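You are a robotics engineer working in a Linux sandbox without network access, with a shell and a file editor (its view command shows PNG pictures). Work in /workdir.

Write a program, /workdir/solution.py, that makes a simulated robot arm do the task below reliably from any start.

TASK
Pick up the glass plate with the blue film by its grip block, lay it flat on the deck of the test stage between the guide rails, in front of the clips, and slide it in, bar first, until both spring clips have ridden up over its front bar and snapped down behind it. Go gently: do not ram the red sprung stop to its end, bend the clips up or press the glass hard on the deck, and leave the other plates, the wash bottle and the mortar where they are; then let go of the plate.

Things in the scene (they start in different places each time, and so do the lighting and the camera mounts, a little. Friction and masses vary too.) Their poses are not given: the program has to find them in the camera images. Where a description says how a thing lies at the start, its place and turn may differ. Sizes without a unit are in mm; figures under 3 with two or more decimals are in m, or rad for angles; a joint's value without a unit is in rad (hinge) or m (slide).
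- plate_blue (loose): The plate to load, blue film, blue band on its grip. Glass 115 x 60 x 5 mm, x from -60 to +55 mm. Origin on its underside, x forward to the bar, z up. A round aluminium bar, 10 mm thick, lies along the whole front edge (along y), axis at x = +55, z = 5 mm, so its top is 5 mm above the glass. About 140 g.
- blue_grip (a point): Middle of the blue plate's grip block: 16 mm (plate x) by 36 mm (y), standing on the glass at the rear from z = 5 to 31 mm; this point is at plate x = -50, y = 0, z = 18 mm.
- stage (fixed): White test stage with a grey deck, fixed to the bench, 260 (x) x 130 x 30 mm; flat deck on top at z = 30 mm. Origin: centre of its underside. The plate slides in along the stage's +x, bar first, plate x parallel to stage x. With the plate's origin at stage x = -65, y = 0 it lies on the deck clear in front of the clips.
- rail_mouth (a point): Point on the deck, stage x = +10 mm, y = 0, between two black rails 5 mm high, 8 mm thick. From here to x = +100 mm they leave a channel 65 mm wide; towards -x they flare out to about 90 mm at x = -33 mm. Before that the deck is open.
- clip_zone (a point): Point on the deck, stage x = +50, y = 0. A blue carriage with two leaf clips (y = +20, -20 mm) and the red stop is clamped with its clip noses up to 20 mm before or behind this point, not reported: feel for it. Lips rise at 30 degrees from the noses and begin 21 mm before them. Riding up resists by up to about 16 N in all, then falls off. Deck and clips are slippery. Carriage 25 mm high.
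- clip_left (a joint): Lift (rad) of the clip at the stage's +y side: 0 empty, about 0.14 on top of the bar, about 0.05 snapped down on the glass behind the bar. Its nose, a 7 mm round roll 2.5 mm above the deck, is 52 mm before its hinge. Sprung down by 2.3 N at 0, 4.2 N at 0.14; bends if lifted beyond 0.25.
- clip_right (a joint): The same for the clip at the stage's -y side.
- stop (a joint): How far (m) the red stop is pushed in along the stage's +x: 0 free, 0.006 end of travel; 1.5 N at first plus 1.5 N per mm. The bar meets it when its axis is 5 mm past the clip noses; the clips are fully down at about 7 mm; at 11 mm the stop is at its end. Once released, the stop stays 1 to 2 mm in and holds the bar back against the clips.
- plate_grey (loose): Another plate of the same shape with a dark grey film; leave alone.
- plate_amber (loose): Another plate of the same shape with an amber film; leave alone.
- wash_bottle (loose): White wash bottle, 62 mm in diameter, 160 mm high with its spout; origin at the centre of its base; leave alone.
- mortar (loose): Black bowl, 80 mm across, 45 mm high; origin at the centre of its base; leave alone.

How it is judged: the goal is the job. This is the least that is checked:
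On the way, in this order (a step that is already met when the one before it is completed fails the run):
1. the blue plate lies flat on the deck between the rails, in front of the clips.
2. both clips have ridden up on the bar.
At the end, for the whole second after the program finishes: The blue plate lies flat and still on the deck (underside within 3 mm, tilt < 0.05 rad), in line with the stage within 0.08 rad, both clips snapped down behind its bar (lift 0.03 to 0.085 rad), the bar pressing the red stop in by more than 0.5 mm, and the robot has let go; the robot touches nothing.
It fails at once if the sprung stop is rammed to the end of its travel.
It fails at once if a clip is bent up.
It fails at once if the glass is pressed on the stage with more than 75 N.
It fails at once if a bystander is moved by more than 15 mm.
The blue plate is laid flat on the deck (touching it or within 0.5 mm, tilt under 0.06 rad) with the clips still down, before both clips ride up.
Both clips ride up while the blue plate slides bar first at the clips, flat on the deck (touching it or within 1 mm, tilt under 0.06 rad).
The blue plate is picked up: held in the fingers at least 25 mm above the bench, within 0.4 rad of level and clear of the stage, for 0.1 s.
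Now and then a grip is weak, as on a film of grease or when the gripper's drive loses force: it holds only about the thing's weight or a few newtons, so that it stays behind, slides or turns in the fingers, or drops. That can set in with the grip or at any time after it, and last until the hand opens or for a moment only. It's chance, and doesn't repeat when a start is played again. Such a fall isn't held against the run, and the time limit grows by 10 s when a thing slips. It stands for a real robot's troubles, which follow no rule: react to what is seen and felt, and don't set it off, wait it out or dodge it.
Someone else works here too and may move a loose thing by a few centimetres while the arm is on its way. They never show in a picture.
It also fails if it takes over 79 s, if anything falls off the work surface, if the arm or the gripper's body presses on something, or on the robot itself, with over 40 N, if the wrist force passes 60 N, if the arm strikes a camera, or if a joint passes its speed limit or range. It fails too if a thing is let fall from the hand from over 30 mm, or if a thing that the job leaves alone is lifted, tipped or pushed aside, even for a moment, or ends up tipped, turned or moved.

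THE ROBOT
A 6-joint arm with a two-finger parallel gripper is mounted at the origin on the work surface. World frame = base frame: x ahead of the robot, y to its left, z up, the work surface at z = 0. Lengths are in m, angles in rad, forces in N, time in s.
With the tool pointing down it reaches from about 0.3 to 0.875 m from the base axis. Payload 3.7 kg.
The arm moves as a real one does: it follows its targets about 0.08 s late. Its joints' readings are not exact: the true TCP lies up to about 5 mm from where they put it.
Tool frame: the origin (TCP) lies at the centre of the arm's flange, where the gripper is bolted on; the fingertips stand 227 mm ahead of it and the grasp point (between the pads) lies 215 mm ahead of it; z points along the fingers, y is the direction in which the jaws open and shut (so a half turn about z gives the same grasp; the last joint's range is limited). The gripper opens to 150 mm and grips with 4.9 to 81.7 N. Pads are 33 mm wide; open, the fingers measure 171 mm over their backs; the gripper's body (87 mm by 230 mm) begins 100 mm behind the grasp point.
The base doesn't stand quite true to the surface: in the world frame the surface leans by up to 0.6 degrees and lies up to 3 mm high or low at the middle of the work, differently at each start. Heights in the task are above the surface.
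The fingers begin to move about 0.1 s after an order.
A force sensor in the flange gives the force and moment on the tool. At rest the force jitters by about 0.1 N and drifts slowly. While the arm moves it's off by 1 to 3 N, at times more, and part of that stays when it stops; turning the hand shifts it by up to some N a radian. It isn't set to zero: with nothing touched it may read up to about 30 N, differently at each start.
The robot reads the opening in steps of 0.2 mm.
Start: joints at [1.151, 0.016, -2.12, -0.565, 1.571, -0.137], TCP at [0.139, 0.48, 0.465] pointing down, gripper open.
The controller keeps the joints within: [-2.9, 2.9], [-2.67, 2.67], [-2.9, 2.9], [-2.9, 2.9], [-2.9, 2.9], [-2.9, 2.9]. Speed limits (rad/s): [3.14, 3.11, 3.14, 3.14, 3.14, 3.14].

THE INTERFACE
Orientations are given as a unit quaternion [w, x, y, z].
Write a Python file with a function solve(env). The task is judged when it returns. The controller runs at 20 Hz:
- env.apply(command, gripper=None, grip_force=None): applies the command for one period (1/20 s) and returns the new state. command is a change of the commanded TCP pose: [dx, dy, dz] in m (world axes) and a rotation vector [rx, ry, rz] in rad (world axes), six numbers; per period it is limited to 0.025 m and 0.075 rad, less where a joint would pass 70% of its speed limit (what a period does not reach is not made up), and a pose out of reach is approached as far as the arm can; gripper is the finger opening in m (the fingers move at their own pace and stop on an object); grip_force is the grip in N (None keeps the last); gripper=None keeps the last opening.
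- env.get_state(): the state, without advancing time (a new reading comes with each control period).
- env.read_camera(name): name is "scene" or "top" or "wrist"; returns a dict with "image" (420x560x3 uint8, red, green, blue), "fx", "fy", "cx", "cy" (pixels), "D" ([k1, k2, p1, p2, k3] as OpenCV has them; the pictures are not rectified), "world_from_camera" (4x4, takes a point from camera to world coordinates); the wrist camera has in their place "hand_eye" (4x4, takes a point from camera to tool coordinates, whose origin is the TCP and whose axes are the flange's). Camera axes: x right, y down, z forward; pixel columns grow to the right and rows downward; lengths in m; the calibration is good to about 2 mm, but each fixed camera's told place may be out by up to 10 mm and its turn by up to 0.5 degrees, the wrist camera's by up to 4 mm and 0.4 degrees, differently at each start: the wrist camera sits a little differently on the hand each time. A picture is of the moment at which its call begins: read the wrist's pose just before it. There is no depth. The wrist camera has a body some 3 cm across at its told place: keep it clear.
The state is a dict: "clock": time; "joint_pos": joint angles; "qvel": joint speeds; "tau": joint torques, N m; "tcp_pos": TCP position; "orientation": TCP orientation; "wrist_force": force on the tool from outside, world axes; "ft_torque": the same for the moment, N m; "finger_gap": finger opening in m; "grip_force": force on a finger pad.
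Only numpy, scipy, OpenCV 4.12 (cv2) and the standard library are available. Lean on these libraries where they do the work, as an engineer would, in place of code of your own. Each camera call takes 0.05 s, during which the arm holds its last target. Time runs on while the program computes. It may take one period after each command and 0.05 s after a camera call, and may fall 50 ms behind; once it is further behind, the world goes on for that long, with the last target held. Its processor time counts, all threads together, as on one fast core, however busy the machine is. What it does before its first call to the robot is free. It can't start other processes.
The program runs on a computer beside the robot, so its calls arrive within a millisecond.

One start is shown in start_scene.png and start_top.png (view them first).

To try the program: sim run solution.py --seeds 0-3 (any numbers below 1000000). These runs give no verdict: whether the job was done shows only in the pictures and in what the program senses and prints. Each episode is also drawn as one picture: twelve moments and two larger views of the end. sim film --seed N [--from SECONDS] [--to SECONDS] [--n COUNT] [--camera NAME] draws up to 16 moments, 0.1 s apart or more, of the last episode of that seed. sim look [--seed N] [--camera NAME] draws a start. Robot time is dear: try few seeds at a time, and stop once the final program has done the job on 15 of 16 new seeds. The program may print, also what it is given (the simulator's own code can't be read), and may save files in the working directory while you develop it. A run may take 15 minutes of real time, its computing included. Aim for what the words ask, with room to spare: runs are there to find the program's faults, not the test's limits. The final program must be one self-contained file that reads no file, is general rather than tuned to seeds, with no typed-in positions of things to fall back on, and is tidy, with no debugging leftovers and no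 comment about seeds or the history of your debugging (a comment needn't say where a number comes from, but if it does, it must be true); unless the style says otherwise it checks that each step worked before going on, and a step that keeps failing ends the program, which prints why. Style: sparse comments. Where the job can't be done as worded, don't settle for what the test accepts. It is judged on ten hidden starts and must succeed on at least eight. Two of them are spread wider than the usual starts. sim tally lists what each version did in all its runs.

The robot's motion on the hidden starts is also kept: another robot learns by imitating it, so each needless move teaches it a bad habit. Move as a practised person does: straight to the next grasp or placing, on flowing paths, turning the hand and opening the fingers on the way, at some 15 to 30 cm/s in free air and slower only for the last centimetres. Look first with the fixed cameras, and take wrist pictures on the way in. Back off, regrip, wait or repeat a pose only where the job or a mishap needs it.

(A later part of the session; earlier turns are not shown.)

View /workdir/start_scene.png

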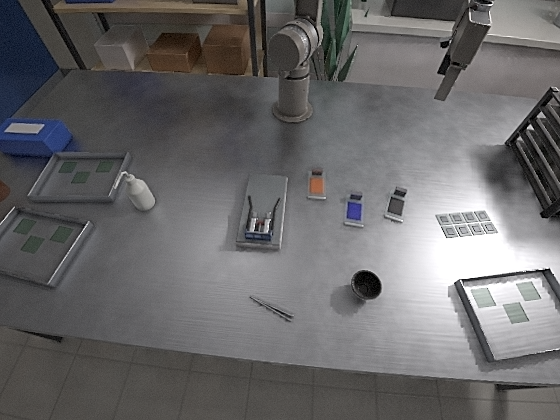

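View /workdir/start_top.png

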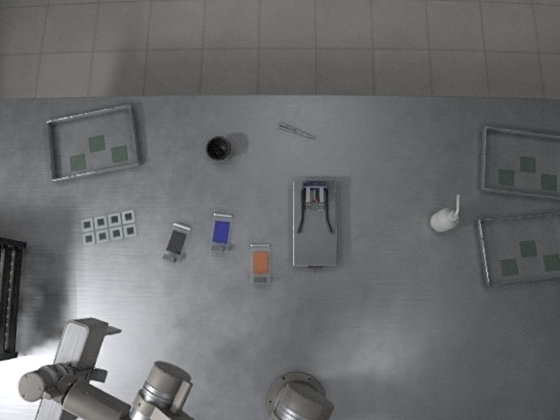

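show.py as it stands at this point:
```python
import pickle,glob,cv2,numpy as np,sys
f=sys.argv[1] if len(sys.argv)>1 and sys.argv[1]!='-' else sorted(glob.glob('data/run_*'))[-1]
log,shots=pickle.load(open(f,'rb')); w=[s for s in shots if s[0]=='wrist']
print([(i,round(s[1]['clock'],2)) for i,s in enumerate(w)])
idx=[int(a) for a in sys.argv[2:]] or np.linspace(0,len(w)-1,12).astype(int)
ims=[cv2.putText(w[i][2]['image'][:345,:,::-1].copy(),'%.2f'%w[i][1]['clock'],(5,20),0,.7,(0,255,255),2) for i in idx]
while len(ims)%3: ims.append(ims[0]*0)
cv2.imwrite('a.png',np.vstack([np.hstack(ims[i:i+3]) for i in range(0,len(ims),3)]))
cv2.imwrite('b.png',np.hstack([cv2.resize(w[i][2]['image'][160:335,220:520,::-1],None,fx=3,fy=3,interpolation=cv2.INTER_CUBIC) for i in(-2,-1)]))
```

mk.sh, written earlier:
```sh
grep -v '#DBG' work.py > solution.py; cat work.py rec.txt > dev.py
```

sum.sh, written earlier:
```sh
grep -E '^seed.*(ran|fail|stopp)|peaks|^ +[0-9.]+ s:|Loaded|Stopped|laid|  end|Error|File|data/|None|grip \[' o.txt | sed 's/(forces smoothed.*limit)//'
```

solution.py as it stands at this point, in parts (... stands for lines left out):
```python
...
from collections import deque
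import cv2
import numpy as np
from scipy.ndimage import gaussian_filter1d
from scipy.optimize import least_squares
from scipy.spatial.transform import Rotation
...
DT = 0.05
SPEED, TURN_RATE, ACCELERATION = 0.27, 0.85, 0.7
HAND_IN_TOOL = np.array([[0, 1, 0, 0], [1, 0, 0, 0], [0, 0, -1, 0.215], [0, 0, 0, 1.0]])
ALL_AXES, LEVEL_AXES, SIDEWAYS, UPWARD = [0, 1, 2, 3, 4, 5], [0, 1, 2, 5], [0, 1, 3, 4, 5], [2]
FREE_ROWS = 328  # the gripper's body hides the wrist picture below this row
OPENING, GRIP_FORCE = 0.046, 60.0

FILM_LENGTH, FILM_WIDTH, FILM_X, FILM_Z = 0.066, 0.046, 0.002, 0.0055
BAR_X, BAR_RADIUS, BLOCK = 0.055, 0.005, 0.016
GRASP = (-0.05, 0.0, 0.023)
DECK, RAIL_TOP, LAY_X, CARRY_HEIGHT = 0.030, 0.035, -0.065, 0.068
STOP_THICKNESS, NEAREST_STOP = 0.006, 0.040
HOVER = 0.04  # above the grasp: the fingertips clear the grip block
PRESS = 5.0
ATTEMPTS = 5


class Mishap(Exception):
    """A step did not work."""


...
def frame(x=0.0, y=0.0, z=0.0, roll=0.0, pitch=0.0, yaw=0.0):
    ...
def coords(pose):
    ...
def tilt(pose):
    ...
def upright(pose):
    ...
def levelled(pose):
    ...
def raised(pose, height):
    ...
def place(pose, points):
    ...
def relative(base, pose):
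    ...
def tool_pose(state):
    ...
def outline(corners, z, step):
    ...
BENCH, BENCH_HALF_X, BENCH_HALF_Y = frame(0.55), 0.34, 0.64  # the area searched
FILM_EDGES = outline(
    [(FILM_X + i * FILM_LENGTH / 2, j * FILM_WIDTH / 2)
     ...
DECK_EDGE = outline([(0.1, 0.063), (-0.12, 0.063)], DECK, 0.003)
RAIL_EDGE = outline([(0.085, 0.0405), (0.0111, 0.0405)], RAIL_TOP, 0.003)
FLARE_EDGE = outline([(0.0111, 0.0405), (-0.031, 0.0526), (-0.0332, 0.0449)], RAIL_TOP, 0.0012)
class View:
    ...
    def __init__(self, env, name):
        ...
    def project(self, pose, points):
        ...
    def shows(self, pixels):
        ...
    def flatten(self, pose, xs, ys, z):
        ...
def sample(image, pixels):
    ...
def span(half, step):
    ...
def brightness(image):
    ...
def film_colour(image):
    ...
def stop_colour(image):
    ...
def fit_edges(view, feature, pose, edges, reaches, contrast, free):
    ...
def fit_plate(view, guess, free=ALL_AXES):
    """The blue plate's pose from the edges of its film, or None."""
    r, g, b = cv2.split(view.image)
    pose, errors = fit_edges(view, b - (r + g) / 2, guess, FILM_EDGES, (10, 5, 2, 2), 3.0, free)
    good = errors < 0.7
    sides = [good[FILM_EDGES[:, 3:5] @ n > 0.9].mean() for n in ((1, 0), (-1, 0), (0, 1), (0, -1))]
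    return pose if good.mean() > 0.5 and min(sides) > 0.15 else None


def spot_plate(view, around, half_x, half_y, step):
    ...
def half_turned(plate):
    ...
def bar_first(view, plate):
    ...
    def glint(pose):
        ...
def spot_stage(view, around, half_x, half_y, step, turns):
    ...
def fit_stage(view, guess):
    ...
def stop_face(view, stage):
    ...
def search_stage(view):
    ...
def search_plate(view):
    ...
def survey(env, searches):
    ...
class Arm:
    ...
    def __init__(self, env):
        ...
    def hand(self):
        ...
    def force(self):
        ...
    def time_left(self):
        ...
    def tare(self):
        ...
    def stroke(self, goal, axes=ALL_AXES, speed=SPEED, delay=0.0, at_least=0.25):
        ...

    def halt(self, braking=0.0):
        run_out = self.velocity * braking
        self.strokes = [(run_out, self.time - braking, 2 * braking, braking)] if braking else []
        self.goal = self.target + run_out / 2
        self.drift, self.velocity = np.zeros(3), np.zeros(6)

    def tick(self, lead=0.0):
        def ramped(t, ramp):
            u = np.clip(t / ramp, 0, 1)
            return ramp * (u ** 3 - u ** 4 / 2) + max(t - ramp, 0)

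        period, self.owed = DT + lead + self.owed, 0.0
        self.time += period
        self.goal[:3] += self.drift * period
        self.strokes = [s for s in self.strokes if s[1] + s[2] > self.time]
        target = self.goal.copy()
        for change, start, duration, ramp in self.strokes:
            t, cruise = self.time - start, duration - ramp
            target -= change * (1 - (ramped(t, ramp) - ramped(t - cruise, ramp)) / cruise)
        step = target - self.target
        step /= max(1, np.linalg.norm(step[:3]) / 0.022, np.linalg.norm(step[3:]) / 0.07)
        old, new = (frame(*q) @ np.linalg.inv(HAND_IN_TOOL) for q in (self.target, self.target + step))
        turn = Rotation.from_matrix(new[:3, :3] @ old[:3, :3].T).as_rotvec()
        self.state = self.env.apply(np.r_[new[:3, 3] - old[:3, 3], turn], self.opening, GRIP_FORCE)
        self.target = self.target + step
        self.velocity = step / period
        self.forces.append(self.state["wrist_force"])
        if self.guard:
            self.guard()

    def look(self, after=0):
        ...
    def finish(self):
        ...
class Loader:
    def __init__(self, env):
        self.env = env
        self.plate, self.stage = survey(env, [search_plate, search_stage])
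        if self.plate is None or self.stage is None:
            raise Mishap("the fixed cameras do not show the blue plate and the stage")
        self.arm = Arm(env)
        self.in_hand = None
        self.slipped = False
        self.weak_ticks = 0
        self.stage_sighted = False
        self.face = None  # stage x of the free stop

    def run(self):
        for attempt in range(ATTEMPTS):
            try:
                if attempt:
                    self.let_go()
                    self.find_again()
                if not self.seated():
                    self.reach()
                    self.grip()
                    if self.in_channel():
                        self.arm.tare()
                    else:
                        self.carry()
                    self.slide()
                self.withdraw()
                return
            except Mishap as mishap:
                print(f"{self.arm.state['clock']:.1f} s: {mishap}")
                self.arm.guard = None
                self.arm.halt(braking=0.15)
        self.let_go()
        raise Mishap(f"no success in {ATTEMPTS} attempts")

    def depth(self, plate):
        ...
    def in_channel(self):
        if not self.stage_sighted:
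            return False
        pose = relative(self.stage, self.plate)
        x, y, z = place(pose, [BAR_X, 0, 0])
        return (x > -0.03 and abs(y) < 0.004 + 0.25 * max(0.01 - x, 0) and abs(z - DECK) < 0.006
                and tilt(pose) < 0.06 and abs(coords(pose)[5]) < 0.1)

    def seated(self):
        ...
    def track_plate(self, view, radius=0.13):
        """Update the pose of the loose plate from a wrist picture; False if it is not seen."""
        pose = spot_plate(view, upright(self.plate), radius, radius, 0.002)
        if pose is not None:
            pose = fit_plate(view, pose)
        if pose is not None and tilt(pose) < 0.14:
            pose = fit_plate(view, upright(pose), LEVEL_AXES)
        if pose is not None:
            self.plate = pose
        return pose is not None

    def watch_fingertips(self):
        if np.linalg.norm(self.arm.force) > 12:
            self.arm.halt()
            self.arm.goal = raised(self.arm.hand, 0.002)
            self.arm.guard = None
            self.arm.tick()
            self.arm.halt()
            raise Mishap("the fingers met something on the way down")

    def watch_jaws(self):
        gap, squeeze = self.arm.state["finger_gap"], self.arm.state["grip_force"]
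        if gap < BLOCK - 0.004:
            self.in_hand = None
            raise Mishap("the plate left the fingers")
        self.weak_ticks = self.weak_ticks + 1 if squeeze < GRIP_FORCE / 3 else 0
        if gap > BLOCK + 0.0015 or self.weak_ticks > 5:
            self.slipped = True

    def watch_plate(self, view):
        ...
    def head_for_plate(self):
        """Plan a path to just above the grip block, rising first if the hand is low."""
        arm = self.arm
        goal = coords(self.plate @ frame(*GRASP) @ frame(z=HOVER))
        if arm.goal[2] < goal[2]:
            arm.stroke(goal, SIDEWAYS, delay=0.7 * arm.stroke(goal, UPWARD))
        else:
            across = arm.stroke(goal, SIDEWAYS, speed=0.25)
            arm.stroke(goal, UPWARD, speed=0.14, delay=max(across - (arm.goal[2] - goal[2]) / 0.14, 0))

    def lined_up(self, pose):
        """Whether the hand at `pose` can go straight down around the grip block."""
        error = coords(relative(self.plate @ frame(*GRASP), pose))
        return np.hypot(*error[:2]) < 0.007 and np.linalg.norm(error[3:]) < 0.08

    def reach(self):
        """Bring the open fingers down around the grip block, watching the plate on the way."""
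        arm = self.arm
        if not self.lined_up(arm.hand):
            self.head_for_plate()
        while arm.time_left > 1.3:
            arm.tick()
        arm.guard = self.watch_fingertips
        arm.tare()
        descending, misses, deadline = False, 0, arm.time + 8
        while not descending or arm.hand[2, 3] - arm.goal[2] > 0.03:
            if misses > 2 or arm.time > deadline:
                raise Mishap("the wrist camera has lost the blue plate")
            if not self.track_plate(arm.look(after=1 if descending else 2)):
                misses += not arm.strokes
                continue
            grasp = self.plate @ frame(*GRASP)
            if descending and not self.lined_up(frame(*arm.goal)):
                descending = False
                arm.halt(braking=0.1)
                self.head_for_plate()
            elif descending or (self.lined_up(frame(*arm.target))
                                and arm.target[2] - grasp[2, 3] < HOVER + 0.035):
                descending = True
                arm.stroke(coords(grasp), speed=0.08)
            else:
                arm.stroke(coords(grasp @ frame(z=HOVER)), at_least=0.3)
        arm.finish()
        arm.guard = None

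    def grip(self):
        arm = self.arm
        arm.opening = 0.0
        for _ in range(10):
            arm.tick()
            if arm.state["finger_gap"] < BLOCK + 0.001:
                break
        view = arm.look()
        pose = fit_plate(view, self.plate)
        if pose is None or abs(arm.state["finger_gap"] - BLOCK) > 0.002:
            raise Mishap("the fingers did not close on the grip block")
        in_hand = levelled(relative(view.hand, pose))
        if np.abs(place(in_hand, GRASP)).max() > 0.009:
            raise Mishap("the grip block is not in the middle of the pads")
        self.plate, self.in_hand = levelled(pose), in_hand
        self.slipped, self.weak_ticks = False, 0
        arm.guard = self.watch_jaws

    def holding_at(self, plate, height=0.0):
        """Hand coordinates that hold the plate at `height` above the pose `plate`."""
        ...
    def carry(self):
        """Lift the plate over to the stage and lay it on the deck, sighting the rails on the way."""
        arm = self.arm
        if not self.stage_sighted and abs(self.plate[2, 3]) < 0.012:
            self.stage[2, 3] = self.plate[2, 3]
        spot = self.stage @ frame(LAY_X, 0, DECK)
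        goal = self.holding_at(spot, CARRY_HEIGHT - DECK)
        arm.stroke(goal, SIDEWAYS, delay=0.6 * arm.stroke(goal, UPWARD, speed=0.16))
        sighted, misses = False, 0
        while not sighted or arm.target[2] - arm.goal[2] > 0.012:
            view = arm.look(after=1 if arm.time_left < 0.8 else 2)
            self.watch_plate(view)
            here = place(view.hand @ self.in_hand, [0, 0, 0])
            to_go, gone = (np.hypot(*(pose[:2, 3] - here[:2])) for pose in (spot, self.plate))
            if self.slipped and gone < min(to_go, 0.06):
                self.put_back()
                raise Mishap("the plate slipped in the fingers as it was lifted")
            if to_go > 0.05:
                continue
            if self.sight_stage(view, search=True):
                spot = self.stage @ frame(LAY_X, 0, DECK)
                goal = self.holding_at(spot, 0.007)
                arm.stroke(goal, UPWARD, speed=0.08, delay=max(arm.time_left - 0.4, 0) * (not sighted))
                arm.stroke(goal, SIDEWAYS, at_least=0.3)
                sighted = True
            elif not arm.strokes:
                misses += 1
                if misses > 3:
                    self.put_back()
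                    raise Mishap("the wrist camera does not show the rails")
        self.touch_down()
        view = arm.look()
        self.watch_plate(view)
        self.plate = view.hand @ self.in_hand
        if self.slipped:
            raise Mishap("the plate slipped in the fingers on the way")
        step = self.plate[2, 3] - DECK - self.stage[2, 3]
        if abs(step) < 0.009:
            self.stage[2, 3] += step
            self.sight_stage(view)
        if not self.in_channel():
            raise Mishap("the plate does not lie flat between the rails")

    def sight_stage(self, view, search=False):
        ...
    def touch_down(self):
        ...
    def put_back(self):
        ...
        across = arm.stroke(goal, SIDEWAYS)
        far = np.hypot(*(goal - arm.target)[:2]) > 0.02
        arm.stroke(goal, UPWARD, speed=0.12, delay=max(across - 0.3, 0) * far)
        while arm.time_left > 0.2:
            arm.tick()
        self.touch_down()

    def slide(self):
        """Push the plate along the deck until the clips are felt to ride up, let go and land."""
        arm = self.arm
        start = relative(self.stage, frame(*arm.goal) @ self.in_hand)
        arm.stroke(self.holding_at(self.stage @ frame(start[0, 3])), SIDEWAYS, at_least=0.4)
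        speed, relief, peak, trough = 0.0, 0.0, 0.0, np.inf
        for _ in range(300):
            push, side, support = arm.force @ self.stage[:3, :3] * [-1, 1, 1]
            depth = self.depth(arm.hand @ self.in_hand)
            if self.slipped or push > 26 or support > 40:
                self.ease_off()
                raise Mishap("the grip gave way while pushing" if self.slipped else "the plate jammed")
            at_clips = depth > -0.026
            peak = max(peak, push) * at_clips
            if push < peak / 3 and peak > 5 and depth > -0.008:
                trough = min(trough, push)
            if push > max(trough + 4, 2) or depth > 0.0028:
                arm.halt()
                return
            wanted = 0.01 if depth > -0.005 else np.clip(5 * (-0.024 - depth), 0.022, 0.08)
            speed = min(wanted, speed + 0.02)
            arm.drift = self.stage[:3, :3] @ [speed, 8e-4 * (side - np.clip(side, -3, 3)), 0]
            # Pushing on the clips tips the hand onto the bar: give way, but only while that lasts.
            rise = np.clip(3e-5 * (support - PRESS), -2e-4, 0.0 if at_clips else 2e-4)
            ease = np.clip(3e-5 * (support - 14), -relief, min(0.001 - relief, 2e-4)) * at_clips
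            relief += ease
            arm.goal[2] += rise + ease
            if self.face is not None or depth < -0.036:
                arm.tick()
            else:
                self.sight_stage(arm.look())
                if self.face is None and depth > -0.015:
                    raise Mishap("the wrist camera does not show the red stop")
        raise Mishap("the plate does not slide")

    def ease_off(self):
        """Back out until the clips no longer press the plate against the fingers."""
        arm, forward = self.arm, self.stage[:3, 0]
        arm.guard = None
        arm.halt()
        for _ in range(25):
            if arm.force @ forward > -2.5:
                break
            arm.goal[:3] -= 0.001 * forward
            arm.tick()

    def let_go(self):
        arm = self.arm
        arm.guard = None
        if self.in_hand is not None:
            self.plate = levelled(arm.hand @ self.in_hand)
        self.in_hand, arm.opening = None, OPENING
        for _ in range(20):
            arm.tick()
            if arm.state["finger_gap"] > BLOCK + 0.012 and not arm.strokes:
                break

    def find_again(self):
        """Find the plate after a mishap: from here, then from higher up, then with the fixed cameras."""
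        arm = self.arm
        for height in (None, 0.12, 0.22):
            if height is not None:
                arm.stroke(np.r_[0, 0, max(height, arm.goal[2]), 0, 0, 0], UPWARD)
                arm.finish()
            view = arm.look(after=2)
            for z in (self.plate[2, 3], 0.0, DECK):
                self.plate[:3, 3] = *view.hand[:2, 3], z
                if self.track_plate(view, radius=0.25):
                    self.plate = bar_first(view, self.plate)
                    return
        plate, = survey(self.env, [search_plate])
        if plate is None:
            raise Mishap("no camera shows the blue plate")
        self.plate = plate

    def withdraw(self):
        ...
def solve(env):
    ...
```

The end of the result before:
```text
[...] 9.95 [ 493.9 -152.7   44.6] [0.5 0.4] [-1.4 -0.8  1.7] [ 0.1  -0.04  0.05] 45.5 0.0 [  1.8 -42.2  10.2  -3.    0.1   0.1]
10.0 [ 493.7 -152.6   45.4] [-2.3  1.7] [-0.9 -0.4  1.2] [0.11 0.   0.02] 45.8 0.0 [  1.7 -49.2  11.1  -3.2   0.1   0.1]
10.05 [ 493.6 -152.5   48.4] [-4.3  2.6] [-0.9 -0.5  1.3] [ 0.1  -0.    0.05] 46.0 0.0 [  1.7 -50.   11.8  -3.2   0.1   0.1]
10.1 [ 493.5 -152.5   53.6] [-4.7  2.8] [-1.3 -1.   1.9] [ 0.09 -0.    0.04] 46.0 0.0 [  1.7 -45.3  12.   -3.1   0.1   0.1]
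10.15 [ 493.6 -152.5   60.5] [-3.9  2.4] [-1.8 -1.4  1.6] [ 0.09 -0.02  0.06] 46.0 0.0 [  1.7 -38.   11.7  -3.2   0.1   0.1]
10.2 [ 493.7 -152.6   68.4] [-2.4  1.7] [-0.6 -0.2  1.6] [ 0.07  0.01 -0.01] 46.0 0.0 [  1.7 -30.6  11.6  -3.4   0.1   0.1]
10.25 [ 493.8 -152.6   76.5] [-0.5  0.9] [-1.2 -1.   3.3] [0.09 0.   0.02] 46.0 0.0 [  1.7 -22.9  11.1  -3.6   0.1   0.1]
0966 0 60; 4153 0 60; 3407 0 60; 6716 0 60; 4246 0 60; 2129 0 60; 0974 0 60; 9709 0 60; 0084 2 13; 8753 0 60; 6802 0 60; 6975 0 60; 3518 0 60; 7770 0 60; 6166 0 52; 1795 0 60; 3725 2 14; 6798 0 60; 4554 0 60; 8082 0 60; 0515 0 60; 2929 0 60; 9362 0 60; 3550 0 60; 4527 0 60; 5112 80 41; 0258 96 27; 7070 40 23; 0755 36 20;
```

```bash
cd /workdir; awk '/^seed 19:/,/data/' o.txt | grep -v ' z ' | tail -14 | cut -c1-120; python3 - <<'E'
import pickle,glob,numpy as np
np.set_printoptions(precision=4,suppress=True,linewidth=200)
log,shots=pickle.load(open('data/run_1799215294226650755.pkl','rb'))
for c,g,s in log[::2]:
    if 6.3<s['clock']<11.2: print(round(s['clock'],2),((s['tcp_pos']-[0,0,.215])*1e3).round(1),s['wrist_force'].round(1),round(s['finger_gap']*1e3,1))
E
python3 show.py data/run_1799215294226650755.pkl -8 -7 -6 -5 -4 -3
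```

View /workdir/a.png

```text
      laid [-0.064   0.0004  0.0284  0.0008 -0.0033 -0.0006] [-3.044   1.1675 15.0023]
    7.3 s: the plate slipped in the fingers on the way
      plate 8.8 [ 0.5186 -0.1714  0.0249  0.      0.     -0.2801]
      plate 8.95 [ 0.5187 -0.1714  0.0249  0.      0.     -0.2812]
      plate 9.1 [ 0.5189 -0.1715  0.0244  0.      0.     -0.2796]
      plate 9.25 [ 0.5189 -0.1716  0.0243  0.      0.     -0.28  ]
      plate 9.4 [ 0.5189 -0.1718  0.0244  0.      0.     -0.2814]
      plate 9.55 [ 0.5189 -0.1718  0.0248  0.      0.     -0.2794]
      plate 9.7 [ 0.5189 -0.1718  0.0249  0.      0.     -0.2829]
      grip [ 0.0495 -0.0011 -0.0227  0.0122 -0.0062 -0.0012] 0.015753 59.953317046165466
      stage 13.45 (array([ 0.5792, -0.188 , -0.0026,  0.    ,  0.    , -0.2618]), np.float64(0.05542101728529793))
      end [-0.0038  0.0006  0.0276  0.      0.     -0.0087] 0.0008176487751074962 0.0018445528574454473
    Loaded: the plate lies on the deck with its bar against the stop.
    data/run_1799215294226650755.pkl
6.35 [ 468.  -157.9   53.7] [-2.  -4.5  3.9] 15.9
6.45 [ 468.1 -157.9   52.5] [-1.5 -4.5  3.6] 15.9
6.55 [ 468.  -157.8   51.2] [-2.3 -4.1  4.1] 15.9
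6.65 [ 468.  -157.8   50. ] [-1.7 -4.6  3.6] 15.9
6.75 [ 468.  -157.8   48.9] [-2.6 -3.9  7.2] 15.9
6.85 [ 468.1 -157.8   48.1] [-2.7 -3.8  7.3] 15.9
6.95 [ 468.1 -157.8   47. ] [-1.6 -3.8  6.6] 15.9
7.05 [ 468.1 -157.8   45.8] [-0.9 -4.3  6.1] 15.9
7.15 [ 468.1 -157.8   44.7] [-1.1 -4.5  6.8] 15.9
7.25 [ 468.1 -157.8   43.8] [-4.4 -3.8 16.5] 15.9
7.4 [ 468.2 -157.9   43.8] [-0.8 -5.6 10.1] 15.9
7.5 [ 467.9 -157.7   44. ] [-2.7 -4.9  6.1] 19.8
7.6 [ 467.8 -157.7   44.2] [-2.  -5.4  5.2] 35.0
7.7 [ 467.8 -157.7   44.3] [-2.2 -5.2  5. ] 44.6
7.85 [ 467.8 -157.7   44.5] [-2.  -5.3  4.5] 46.0
7.95 [ 467.5 -157.5   45.8] [-2.7 -5.1  3.7] 46.0
8.05 [ 467.2 -157.4   54.2] [-2.4 -4.7  2.9] 46.0
8.15 [ 467.3 -157.5   72.9] [-1.8 -4.3  3.9] 46.0
8.25 [ 467.6 -157.6   96.8] [-2.1 -4.6  5.3] 46.0
8.35 [ 467.8 -157.6  115.4] [-2.1 -4.   5.9] 46.0
8.45 [ 467.8 -157.6  122.6] [-1.7 -4.9  5.5] 46.0
8.55 [ 467.7 -157.5  121.6] [-1.4 -4.4  4.6] 46.0
8.7 [ 467.8 -157.6  120.1] [-2.2 -4.5  4.9] 46.0
8.8 [ 467.9 -157.6  120. ] [-1.9 -4.4  4.6] 46.0
8.95 [ 467.9 -157.6  119.8] [-2.3 -4.1  4.5] 46.0
9.1 [ 468.5 -157.9  115.8] [-1.8 -5.2  5.8] 46.0
9.25 [ 468.7 -157.8  102.8] [-3.2 -4.7  5.4] 46.0
9.4 [ 469.2 -157.9   90. ] [-1.7 -4.4  5.4] 46.0
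9.55 [ 469.7 -157.9   78. ] [-1.9 -4.4  5.7] 46.0
9.7 [ 470.2 -157.9   66.3] [-1.6 -3.9  5.9] 46.0
9.85 [ 470.6 -157.9   54.8] [-1.7 -4.5  6.1] 46.0
9.95 [ 470.8 -157.8   49.1] [-1.4 -5.4  4.2] 46.0
10.05 [ 470.8 -157.7   47.6] [-1.2 -5.1  4.2] 46.0
10.15 [ 470.9 -157.7   47.9] [-1.4 -4.5  4.5] 42.1
10.25 [ 470.9 -157.7   48.2] [-2.1 -4.9  4.4] 26.9
10.35 [ 470.9 -157.7   48.4] [-1.6 -4.6  3.1] 15.8
10.5 [ 470.9 -157.7   48.4] [-1.9 -5.1  2.9] 15.8
10.6 [ 472.7 -158.1   48.8] [-2.9 -4.2  2.6] 15.8
10.7 [ 478.7 -159.9   48.5] [-2.8 -4.   2.5] 15.8
10.8 [ 486.9 -162.4   48.4] [-4.  -4.1  6.9] 15.8
10.9 [ 494.8 -164.6   48.4] [-3.5 -4.  10.8] 15.8
11.0 [ 500.3 -166.1   48.4] [-3.3 -4.5 10. ] 15.8
11.1 [ 502.8 -166.7   48.4] [-3.8 -4.6 11.5] 15.8
[(0, 1.3), (1, 1.5), (2, 1.7), (3, 1.9), (4, 2.1), (5, 2.25), (6, 2.4), (7, 2.55), (8, 3.3), (9, 3.5), (10, 3.7), (11, 3.9), (12, 4.1), (13, 4.3), (14, 4.5), (15, 4.7), (16, 4.9), (17, 5.05), (18, 5.2), (19, 5.35), (20, 5.5), (21, 5.65), (22, 5.8), (23, 7.3), (24, 7.75), (25, 8.6), (26, 8.8), (27, 8.95), (28, 9.1), (29, 9.25), (30, 9.4), (31, 9.55), (32, 9.7), (33, 10.4), (34, 13.45)]
```

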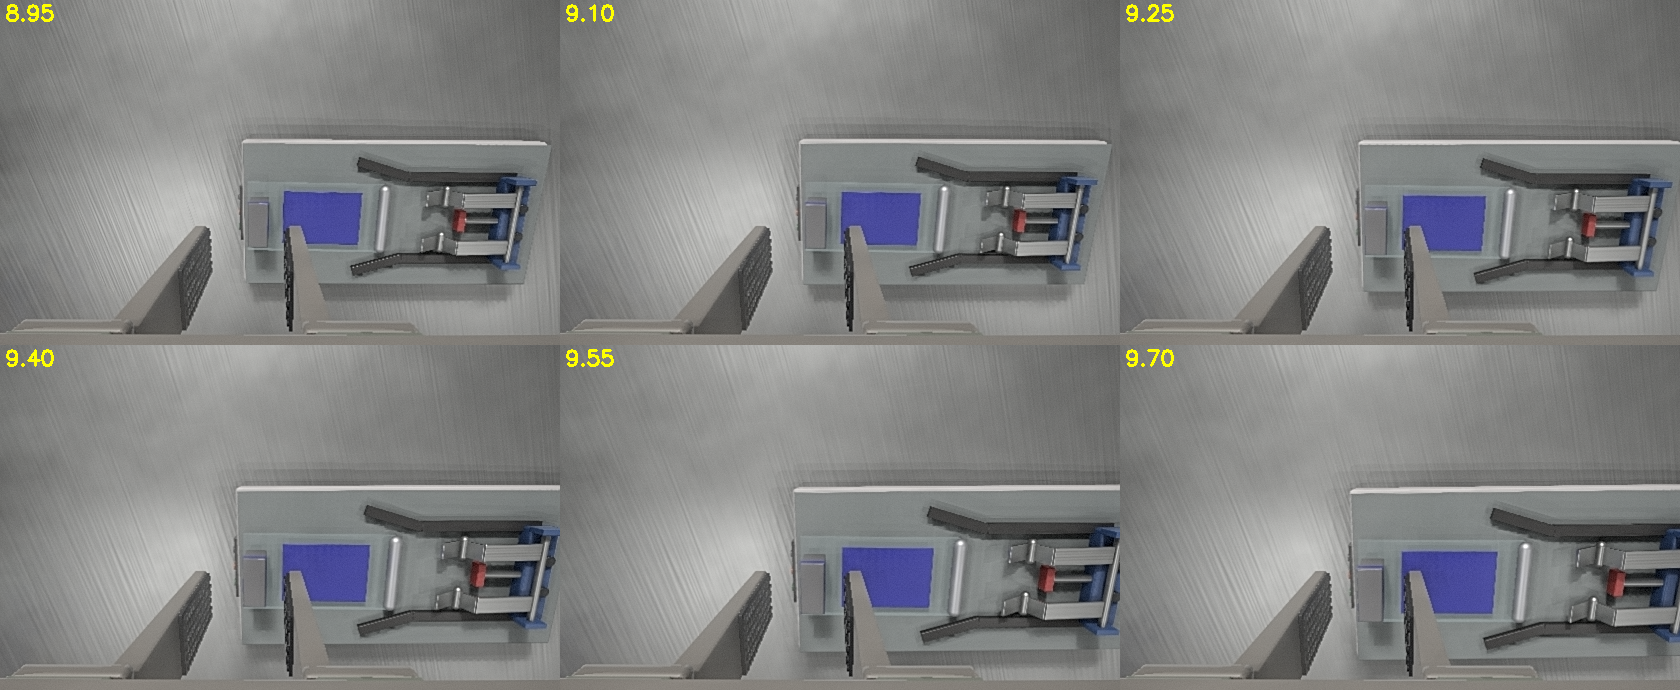

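```bash
cd /workdir; python3 - <<'E'
s=open('work.py').read()
def rep(a,b):
    global s
    assert s.count(a)==1,a
    s=s.replace(a,b)
rep('''    sides = [good[FILM_EDGES[:, 3:5] @ n > 0.9].mean() for n in ((1, 0), (-1, 0), (0, 1), (0, -1))]
    return pose if good.mean() > 0.5 and min(sides) > 0.15 else None
''','''    # A finger may hide the rear edge altogether.
    sides = [good[FILM_EDGES[:, 3:5] @ n > 0.9].mean() for n in ((1, 0), (0, 1), (0, -1))]
    return pose if good.mean() > 0.45 and min(sides) > 0.25 else None
''')
rep('''        if pose is not None:
            pose = fit_plate(view, pose)
        if pose is not None and''','''        if pose is not None:
            pose = fit_plate(view, pose)
        if pose is None:
            pose = fit_plate(view, self.plate)
        if pose is not None and''')
rep('''            self.arm.halt()
            self.arm.goal = raised(self.arm.hand, 0.002)
            self.arm.guard = None
            self.arm.tick()
            self.arm.halt()
''','''            self.arm.flinch()
''')
rep('''    def tick(self''','''    def flinch(self):
        """Stop at once and take back what the target has run ahead of the hand."""
        self.guard = None
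        self.halt()
        self.goal[:3] = self.hand[:3, 3] + [0, 0, 0.002]
        self.tick()
        self.halt()

    def tick(self''')
rep('''            self.in_hand = None
            raise Mishap("the plate left''','''            raise Mishap("the plate left''')
rep("squeeze < GRIP_FORCE / 3","squeeze < 0.8 * GRIP_FORCE")
rep("self.weak_ticks > 5","self.weak_ticks > 4")
rep("abs(z - DECK) < 0.006","abs(z - DECK) < 0.008")
rep('''                    self.grip()
                    if self.in_channel():
                        self.arm.tare()
                    else:
                        self.carry()
                    self.slide()
''','''                    view = self.grip()
                    if not self.in_channel():
                        view = self.carry()
                    self.slide(view)
''')
rep('''        arm.guard = self.watch_jaws

''','''        arm.guard = self.watch_jaws
        return view

''')
rep('''        step = self.plate[2, 3] - DECK - self.stage[2, 3]
        if abs(step) < 0.009:
            self.stage[2, 3] += step
            self.sight_stage(view)
''','')
rep('''            raise Mishap("the plate does not lie flat between the rails")
''','''            raise Mishap("the plate does not lie flat between the rails")
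        return view
''')
rep('''    def slide(self):''','''    def slide(self, view):''')
rep('''        start = relative(self.stage, frame''','''        self.stage[2, 3] = self.plate[2, 3] - DECK
        self.sight_stage(view)
        start = relative(self.stage, frame''')
rep('''        arm.opening = 0.0
''','''        arm.tare()
        arm.opening = 0.0
''')
rep('''            if self.slipped or push > 26 or support > 40:
''','''            if (self.slipped and depth < -0.009) or push > 26 or support > 40:
''')
rep("(support - PRESS), -2e-4,","(support - PRESS), -4e-4,")
rep('''            view = arm.look(after=2)
            for z in (self.plate[2, 3], 0.0, DECK):
                self.plate[:3, 3] = *view.hand[:2, 3], z
                if self.track_plate(view, radius=0.25):
                    self.plate = bar_first(view, self.plate)
                    return
''','''            view = arm.look()
            for z in (last[2, 3], 0.0, DECK):
                self.plate[2, 3] = z
                if self.track_plate(view, radius=0.25):
                    if np.linalg.norm(self.plate[:3, 3] - last[:3, 3]) > 0.03:
                        self.plate = bar_first(view, self.plate)
                    return
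''')
rep('''        arm = self.arm
        for height in (None''','''        arm, last = self.arm, self.plate.copy()
        for height in (None''')
rep('''            self.plate = levelled(arm.hand @ self.in_hand)
        self.in_hand, arm.opening''','''            self.plate = levelled(arm.hand @ self.in_hand)
        self.in_hand, arm.opening''')
open('work.py','w').write(s)
E
cat > inj.txt <<'E'

# development harness: loosens the grip at a chosen moment after the first closing
_apply=Rec.apply
def _inj(s,c,g=None,f=None):
    if not hasattr(s,'t0'):
        s.t0=None; s.done=False
        s.mode,s.when=CASES[int(np.round(s.shots[0][2]['world_from_camera'][0,3]*1e6))%len(CASES)]; print('  0.0 s: INJECT',s.mode,s.when)
    t=s.env.get_state()['clock']
    if g==0 and s.t0 is None: s.t0=t
    if s.t0 is not None and not s.done and t>s.t0+s.when:
        if g>0: s.done=True
        elif s.mode=='drop':
            if t<s.t0+s.when+.3: g=.022
        elif s.mode=='weak': f=4.9
    return _apply(s,c,g,f)
Rec.apply=_inj
E
inj(){ (cat dev.py; echo "CASES=$1"; cat inj.txt) > inj.py; sim run inj.py --seeds $2 > o.txt; sh sum.sh | grep -v 'stage.*None'; }
sh mk.sh; inj "[('drop',0.6)]" 20; inj "[('weak',1.5)]" 21;  inj "[('weak',4.9)]" 4; inj "[('drop',1.6)]" 22,23 
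```

```text
seed 20: ran (13.65 s)
  peaks : {'wrist_N': 20.82, 'joint_speed': 0.28}; upsets: ['plate_blue was moved 26 mm at 1.4 s']
      0.0 s: INJECT drop 0.6
      grip [ 0.0515  0.0002 -0.0222 -0.0053 -0.0059  0.0047] 0.015753 59.99669373035431
    4.0 s: the plate left the fingers
      grip [ 0.0516 -0.0002 -0.023  -0.0043 -0.0114  0.006 ] 0.015753 59.998560547828674
      laid [-0.0636 -0.      0.0334 -0.0004 -0.0041  0.0004] [-2.1569  1.6473 13.312 ]
      end [0.0008 0.0006 0.0294 0.     0.     0.0001] 0.0002552907312485114 0.0006516371564766477
    Loaded: the plate lies on the deck with its bar against the stop.
    data/run_1799215418543786862.pkl
seed 21: ran (11.95 s)
  peaks : {'wrist_N': 23.65, 'joint_speed': 0.3}
      0.0 s: INJECT weak 1.5
      grip [ 0.0519 -0.0001 -0.0229 -0.0138 -0.0023  0.0009] 0.015753 59.90360498428345
      laid [-0.0643  0.0003  0.0309  0.0008 -0.0024  0.0001] [-1.9503 -0.6018 10.0996]
    6.2 s: the plate slipped in the fingers on the way
      grip [ 0.0518  0.0001 -0.0234 -0.0016  0.004   0.0013] 0.015753 59.91015315055847
      end [ 0.009   0.0008  0.0285  0.      0.     -0.0028] 0.000421957352585961 0.0016157404999818104
    Loaded: the plate lies on the deck with its bar against the stop.
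    data/run_1799215432878756561.pkl
seed 4: ran (15.5 s)
  peaks : {'wrist_N': 24.75, 'joint_speed': 0.33}
      0.0 s: INJECT weak 4.9
      grip [ 0.0515  0.     -0.0222  0.0062 -0.0006  0.0024] 0.015753 59.84339475631714
      laid [-0.0639  0.0004  0.0309  0.0008 -0.0035  0.0003] [-1.9158  0.166  13.1146]
    8.3 s: the grip gave way while pushing
    9.4 s: the plate did not stay under the clips
      grip [ 0.0514  0.0001 -0.0224 -0.0039  0.0034  0.0018] 0.015753 59.85959708690643
      end [0.008  0.     0.0283 0.     0.     0.0004] 0.0008524634424323524 0.0012722834054200716
    Loaded: the plate lies on the deck with its bar against the stop.
    data/run_1799215447822221747.pkl
seed 22: ran (14.9 s, 0.05 s of it while the program computed)
  peaks : {'wrist_N': 23.15, 'joint_speed': 0.53}
      0.0 s: INJECT drop 1.6
      grip [ 0.0521 -0.0005 -0.0233 -0.0022 -0.003   0.0051] 0.015753 59.884859919548035
    5.6 s: the plate left the fingers
      grip [ 0.0521 -0.0006 -0.0232  0.0039 -0.0034  0.0044] 0.015753 59.90611374378204
      laid [-0.0641 -0.0001  0.0304 -0.0007 -0.0026  0.0001] [-3.2492  1.8326 15.3242]
      end [ 0.0021  0.0008  0.0289  0.      0.     -0.001 ] 0.0005419341871534186 0.000884000229691817
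    Loaded: the plate lies on the deck with its bar against the stop.
    data/run_1799215464152106041.pkl
seed 23: ran (10.5 s)
  peaks : {'wrist_N': 45.37, 'joint_speed': 0.36}; upsets: ['plate_blue was moved 27 mm at 1.4 s']
      0.0 s: INJECT drop 1.6
      grip [ 0.0521 -0.0002 -0.0227 -0.0079 -0.0055 -0.0004] 0.015753 59.99047100543976
    5.1 s: the plate left the fingers
    7.0 s: the fingers met something on the way down
    7.7 s: the fingers met something on the way down
    8.3 s: the fingers met something on the way down
    9.1 s: the fingers met something on the way down
    Stopped: no success in 5 attempts.
    data/run_1799215460678656875.pkl
```

```bash
cd /workdir; awk '/^seed 23:/,/data/' o.txt | grep -v ' z ' | tail -22 | cut -c1-120; sim film --seed 23 --from 4.6 --to 8 --n 12 --camera wrist; python3 - <<'E'
import pickle,glob,numpy as np
np.set_printoptions(precision=4,suppress=True,linewidth=200)
log,shots=pickle.load(open('data/run_1799215447822221747.pkl','rb'))
for c,g,s in log:
    if 7.8<s['clock']<10: print(round(s['clock'],2),((s['tcp_pos']-[0,0,.215])*1e3).round(1),s['wrist_force'].round(1),round(s['finger_gap']*1e3,1),round(s['grip_force']))
E
python3 show.py data/run_1799215460678656875.pkl -12 -11 -10 -9 -8 -7 -6 -5 -1
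```

View /workdir/a.png

```text
      hand 3.95 [ 0.1 -0.2 -0.4 -6.2 -7.4  1.8]
      hand 4.15 [ 0.1 -0.2 -0.4 -7.9 -7.7  2. ]
      hand 4.35 [ 0.1 -0.2 -0.4 -7.8 -5.6  0.6]
      hand 4.55 [ 0.1 -0.1 -0.3 -7.9 -6.5  0.4]
      hand 4.75 [ 0.2  0.6 -8.5 -0.6 -0.4 -2.5]
    5.1 s: the plate left the fingers
      plate 5.65 [ 0.5745  0.1381  0.0129  0.      0.     -0.2016]
      plate 5.85 [ 0.5745  0.138   0.0124  0.      0.     -0.2036]
      plate 6.05 [ 0.5746  0.1378  0.0123  0.      0.     -0.2089]
      plate 6.25 [ 0.5744  0.1379  0.0131  0.      0.     -0.2163]
      plate 6.4 [ 0.5744  0.1379  0.0134  0.      0.     -0.2188]
      plate 6.55 [ 0.5745  0.1378  0.0131  0.      0.     -0.2202]
      plate 6.7 [ 0.5744  0.1381  0.0137  0.      0.     -0.2201]
    7.0 s: the fingers met something on the way down
      plate 7.35 [ 0.5751  0.1385  0.0135  0.      0.     -0.2172]
    7.7 s: the fingers met something on the way down
      plate 8.05 [ 0.5771  0.1394  0.0134  0.      0.     -0.2169]
    8.3 s: the fingers met something on the way down
      plate 8.75 [ 0.5794  0.1402  0.0132  0.      0.     -0.2177]
    9.1 s: the fingers met something on the way down
    Stopped: no success in 5 attempts.
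    data/run_1799215460678656875.pkl
picture: /workdir/pics/part_0_23.png
7.85 [542.5 -76.6  49. ] [-13.5   1.9  12.4] 15.8 60
7.9 [543.5 -76.8  49. ] [-14.    2.6  12.7] 15.8 60
7.95 [544.4 -77.   48.6] [-14.    2.9   7.5] 16.1 5
8.0 [545.3 -77.2  48.3] [-14.6   3.    7.6] 16.1 5
8.05 [546.3 -77.5  48.2] [-15.5   2.8  10.3] 16.3 6
8.1 [547.4 -77.7  48.2] [-17.1   2.7  11.1] 16.3 7
8.15 [548.4 -77.9  48.2] [-18.2   3.   12.5] 16.3 7
8.2 [549.3 -78.1  48.2] [-16.5   3.   10.1] 16.6 6
8.25 [549.6 -78.2  48.2] [-13.7   2.6   8.4] 16.8 5
8.3 [549.4 -78.2  48.2] [-10.8   2.1   8.4] 16.6 5
8.35 [548.9 -78.   48.2] [-4.6  0.1  3. ] 16.1 5
8.4 [548.2 -77.8  48.2] [-4.8  0.3  5.2] 15.8 60
8.45 [547.4 -77.6  48.2] [-4.8  0.1  5.3] 15.8 60
8.5 [546.5 -77.3  48. ] [-18.5   3.8  20.9] 19.6 12
8.55 [545.7 -77.1  48. ] [-20.6   3.9  19.6] 26.5 11
8.6 [545.5 -77.1  48. ] [-10.9   1.3   8.2] 34.9 5
8.65 [545.5 -77.1  48.1] [-3.1 -1.3 -0.5] 41.9 1
8.75 [545.7 -77.2  48.3] [-1.1 -1.9 -3.7] 45.5 2
8.8 [545.7 -77.2  48.3] [-0.9 -2.1 -3.6] 45.8 2
8.85 [545.7 -77.2  48.3] [-1.2 -1.9 -3.8] 46.0 2
8.9 [545.8 -77.2  48.7] [ 1.9 -2.5 -4.8] 46.0 3
8.95 [546.  -77.2  50.4] [ 5.3 -3.6 -5.8] 46.0 5
9.0 [546.2 -77.3  53.8] [ 4.5 -3.  -6.9] 46.0 5
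9.05 [546.1 -77.3  58.7] [ 0.9 -2.6 -5.8] 46.0 3
9.1 [545.8 -77.2  64.8] [-2.3 -1.1 -3.6] 46.0 1
9.15 [545.5 -77.1  72.1] [-4.8 -0.  -1. ] 46.0 0
9.2 [545.4 -77.1  79.9] [-5.5  0.1 -0.9] 46.0 0
9.25 [545.5 -77.1  87.4] [-4.8 -0.9 -1.6] 46.0 0
9.3 [545.6 -77.1  93.5] [-4.9 -0.6 -0.9] 46.0 0
9.35 [545.7 -77.2  97.8] [-5.3 -0.4 -0.1] 46.0 0
9.4 [545.7 -77.2  99.9] [-5.1 -0.2 -0.8] 46.0 0
9.45 [545.7 -77.1 100.2] [-4.9 -0.6 -0.7] 46.0 0
9.55 [545.6 -77.1  99.8] [-4.7 -0.5 -1. ] 46.0 0
9.6 [545.6 -77.1  99.7] [-4.9 -0.6 -1.3] 46.0 0
9.65 [545.6 -77.1  99.6] [-4.7 -0.7 -1.1] 46.0 0
9.7 [545.6 -77.1  99.6] [-4.7 -0.6 -1.1] 46.0 0
9.8 [545.6 -77.1  99.6] [-4.7 -0.6 -1.2] 46.0 0
9.85 [545.3 -77.   99.3] [-4.2 -1.1 -1.3] 46.0 0
9.9 [543.2 -76.5  99. ] [-4.1 -1.3 -1.4] 46.0 0
[(0, 1.35), (1, 1.55), (2, 1.75), (3, 1.95), (4, 2.15), (5, 2.3), (6, 2.45), (7, 2.6), (8, 3.35), (9, 3.55), (10, 3.75), (11, 3.95), (12, 4.15), (13, 4.35), (14, 4.55), (15, 4.75), (16, 4.95), (17, 5.45), (18, 5.65), (19, 5.85), (20, 6.05), (21, 6.25), (22, 6.4), (23, 6.55), (24, 6.7), (25, 7.15), (26, 7.35), (27, 7.85), (28, 8.05), (29, 8.55), (30, 8.75)]
```

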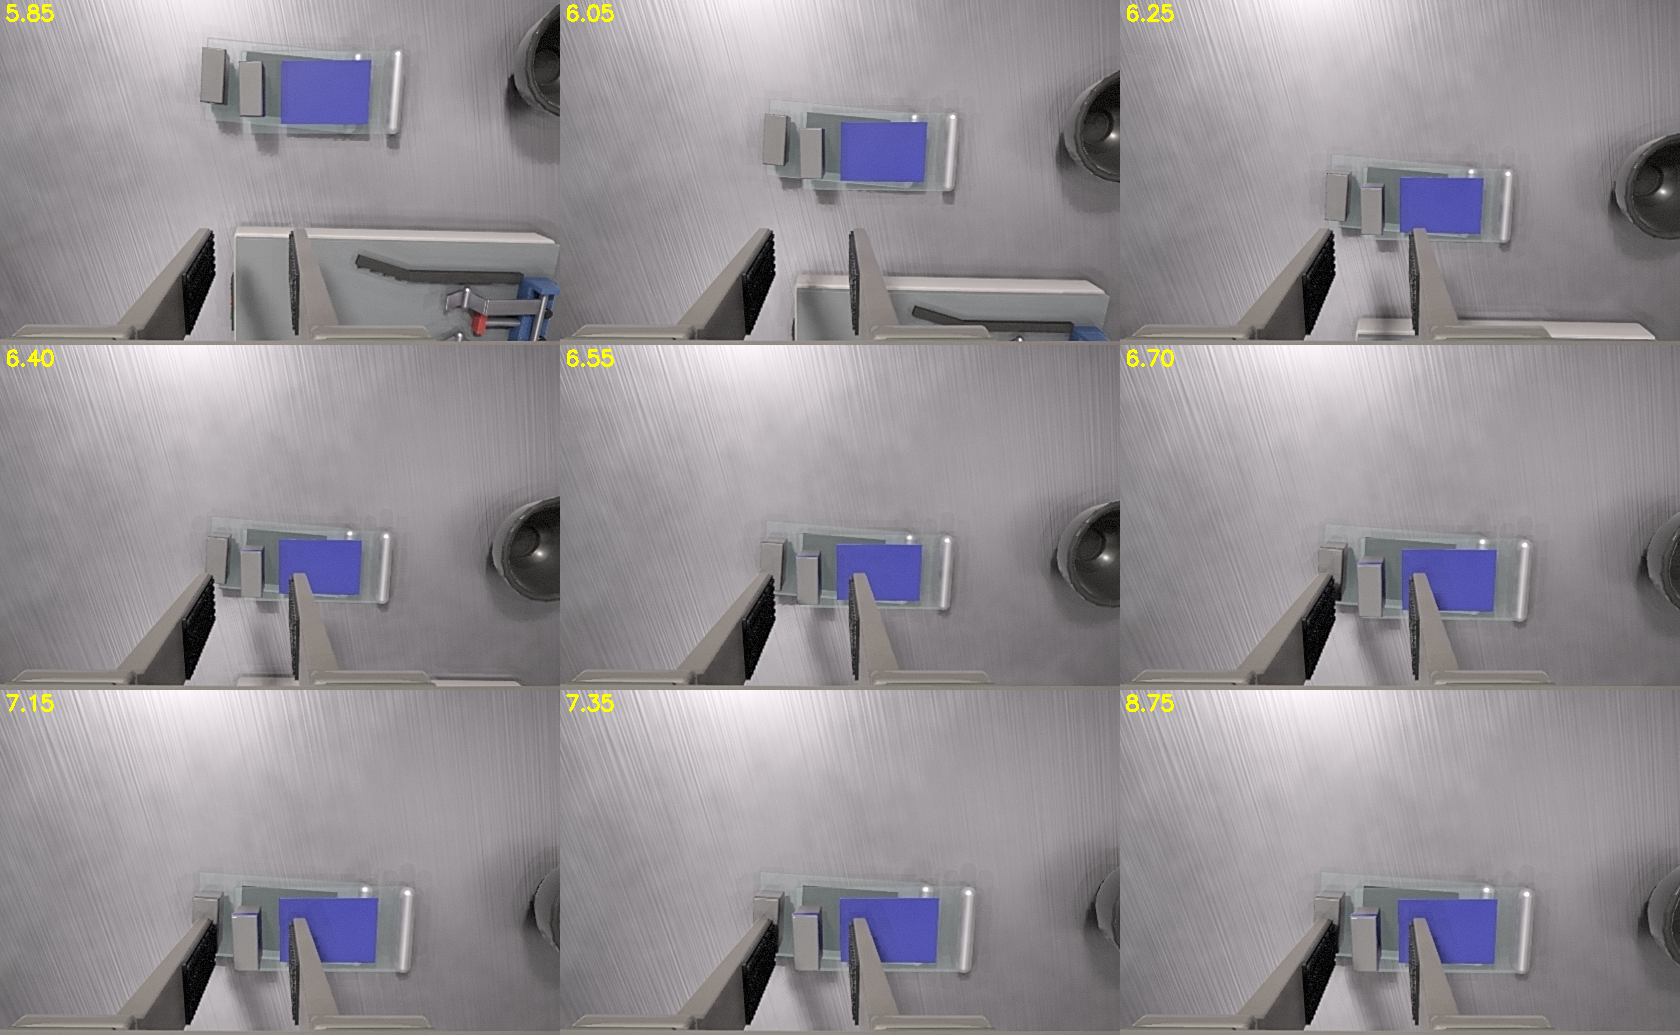

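```bash
cd /workdir; python3 - <<'E'
s=open('work.py').read()
def rep(a,b):
    global s
    assert s.count(a)==1,a
    s=s.replace(a,b)
a=s.index('    def ease_off'); b=s.index('    def let_go')
s=s[:a]+'''    def back_out(self, depth):
        """Draw the bar back clear of the clips' lips, or only a little if it is past their noses."""
        arm = self.arm
        arm.guard = None
        arm.halt()
        distance = max(depth - LIPS + 0.001, 0.002) if depth < CREST else 0.002
        arm.stroke(arm.goal - np.r_[distance * self.stage[:3, 0], 0, 0, 0], speed=0.05)
        arm.finish()

'''+s[b:]
rep('''            if (self.slipped and depth < -0.009) or push > 26 or support > 40:
                self.ease_off()
                raise Mishap("the grip gave way while pushing" if self.slipped else "the plate jammed")
            at_clips = depth > -0.026
''','''            at_clips = depth > LIPS
            weak = depth < CREST and (self.slipped or (at_clips and self.weak_ticks))
            if weak or push > 26 or support > 40:
                self.back_out(depth)
                raise Mishap("the grip weakened while pushing" if weak else "the plate jammed")
''')
rep("and depth > -0.008:","and depth > CREST:")
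rep("5 * (-0.024 - depth)","5 * (LIPS + 0.002 - depth)")
rep("PRESS = 5.0\n","LIPS, CREST = -0.026, -0.008  # depths of the bar just before the lips and past the hardest push\nPRESS = 5.0\n")
rep("ATTEMPTS = 5","ATTEMPTS = 6")
rep("self.reach()","self.reach(speed=0.035 if attempt else 0.08)")
rep("def reach(self):","def reach(self, speed):")
rep("arm.stroke(coords(grasp), speed=0.08)","arm.stroke(coords(grasp), speed=speed)")
rep('''        if np.linalg.norm(self.arm.force) > 12:
            self.arm.flinch()
            raise Mishap("the fingers met something on the way down")
''','''        """Stop at a touch; it is a mishap unless the pads are already beside the grip block."""
        arm = self.arm
        if np.linalg.norm(arm.force) > 10:
            arm.flinch()
            if not self.lined_up(arm.hand) or relative(self.plate, arm.hand)[2, 3] > GRASP[2] + 0.012:
                raise Mishap("the fingers met something on the way down")
''')
rep('''        if np.abs(place(in_hand, GRASP)).max() > 0.009:
''','''        if np.any(np.abs(place(in_hand, GRASP)) > [0.009, 0.009, 0.014]):
''')
rep('''        if self.slipped:
            raise Mishap("the plate slipped in the fingers on the way")
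''','''        if self.slipped or place(self.in_hand, GRASP)[2] < -0.006:
            raise Mishap("the grip is not firm enough to push with")
''')
rep("the plate slipped in the fingers as it was lifted","the grip weakened as the plate was lifted")
open('work.py','w').write(s)
E
inj(){ (cat dev.py; echo "CASES=$1"; cat inj.txt) > inj.py; sim run inj.py --seeds $2 > o.txt; sh sum.sh | grep -v 'stage.*None'; }
sh mk.sh; inj "[('weak',4.9)]" 4; inj "[('drop',1.6)]" 23,24; inj "[('drop',2.0)]" 25,26,27
```

```text
seed 4: ran (13.7 s)
  peaks : {'wrist_N': 26.1, 'joint_speed': 0.33}
      0.0 s: INJECT weak 4.9
      grip [ 0.0515  0.     -0.0222  0.0062 -0.0006  0.0024] 0.015753 59.84339475631714
      laid [-0.0643  0.0004  0.0305  0.001  -0.0022  0.0003] [-0.6938 -0.078   6.4587]
    8.4 s: the grip weakened while pushing
    8.9 s: the fingers met something on the way down
      grip [ 0.0513 -0.0005 -0.0243 -0.0032  0.0063  0.0021] 0.015753 59.860787987709045
      end [0.0079 0.0006 0.0282 0.     0.     0.0001] 0.0008049109353979594 0.0014390813862090734
    Loaded: the plate lies on the deck with its bar against the stop.
    data/run_1799215541848445507.pkl
seed 23: ran (17.35 s)
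  peaks : {'wrist_N': 25.03, 'joint_speed': 0.36}; upsets: ['plate_blue was moved 27 mm at 1.4 s']
      0.0 s: INJECT drop 1.6
      grip [ 0.0521 -0.0002 -0.0227 -0.0079 -0.0055 -0.0004] 0.015753 59.99047100543976
    5.1 s: the plate left the fingers
      grip [ 0.0538 -0.0009 -0.0333 -0.009  -0.0642 -0.0013] 0.015045 59.8794395661028
      laid [-0.0642  0.0003  0.022   0.0007 -0.0022  0.0002] [-2.0269  0.2453  9.1773]
    11.3 s: the grip is not firm enough to push with
      grip [ 0.0521 -0.0007 -0.0244 -0.0143 -0.005  -0.0032] 0.015753 60.00015377998352
      end [ 0.0099  0.001   0.0299  0.      0.     -0.002 ] -0.00013717857857324656 0.0007466898724726168
    Loaded: the plate lies on the deck with its bar against the stop.
    data/run_1799215560561439028.pkl
seed 24: ran (12.65 s)
  peaks : {'wrist_N': 47.97, 'joint_speed': 0.52}; upsets: ['plate_blue was moved 35 mm at 1.9 s']
      0.0 s: INJECT drop 1.6
      grip [ 0.0485 -0.0005 -0.0239  0.017  -0.0113  0.0034] 0.015753 59.96458947658539
      laid [-0.0579 -0.0013  0.0469 -0.0138 -0.0036 -0.0019] [-11.2517   2.1922  54.7146]
    5.8 s: the grip is not firm enough to push with
      grip [ 0.0485 -0.0001 -0.0241  0.0263 -0.014   0.0054] 0.015753 59.947757720947266
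      end [ 0.0064 -0.0007  0.0291  0.      0.     -0.0048] -8.952503684915569e-05 0.0010599244965996402
    Loaded: the plate lies on the deck with its bar against the stop.
    data/run_1799215556919914182.pkl
seed 25: ran (15.71 s, 0.11 s of it while the program computed)
  peaks : {'wrist_N': 20.87, 'joint_speed': 0.32}
      0.0 s: INJECT drop 2.0
      grip [ 0.0486 -0.0004 -0.0224  0.0027  0.009   0.0031] 0.015753 59.903159737586975
    5.9 s: the plate left the fingers
      grip [ 0.0486 -0.0006 -0.0226  0.0026  0.0106  0.0005] 0.015753 59.92249131202698
      laid [-0.0639 -0.0001  0.0311 -0.0008 -0.003   0.0002] [-2.1661  1.7471 15.3315]
      end [-0.0141  0.0007  0.0287  0.      0.      0.0038] 0.0006000703060702536 0.0019233041808328633
    Loaded: the plate lies on the deck with its bar against the stop.
    data/run_1799215578188894934.pkl
seed 26: ran (19.7 s)
  peaks : {'wrist_N': 3.56, 'joint_speed': 0.5}
      0.0 s: INJECT drop 2.0
      grip [ 0.0504 -0.0005 -0.022   0.0001  0.0007 -0.0035] 0.015753 59.94982838630676
    4.8 s: the plate left the fingers
    8.2 s: the fingers did not close on the grip block
    10.7 s: the fingers did not close on the grip block
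    13.2 s: the fingers did not close on the grip block
    15.6 s: the fingers did not close on the grip block
    18.1 s: the fingers did not close on the grip block
    Stopped: no success in 6 attempts.
    data/run_1799215589681958685.pkl
seed 27: ran (16.3 s)
  peaks : {'wrist_N': 4.23, 'joint_speed': 0.55}; upsets: ['plate_blue was moved 32 mm at 0.7 s']
      0.0 s: INJECT drop 2.0
      grip [ 0.0543 -0.0002 -0.0229  0.0036 -0.007   0.0012] 0.015753 60.000967383384705
    4.8 s: the plate left the fingers
    9.4 s: the fingers did not close on the grip block
    10.8 s: the fingers did not close on the grip block
    12.1 s: the fingers did not close on the grip block
    13.3 s: the fingers did not close on the grip block
    14.7 s: the fingers did not close on the grip block
    Stopped: no success in 6 attempts.
    data/run_1799215579534350895.pkl
```

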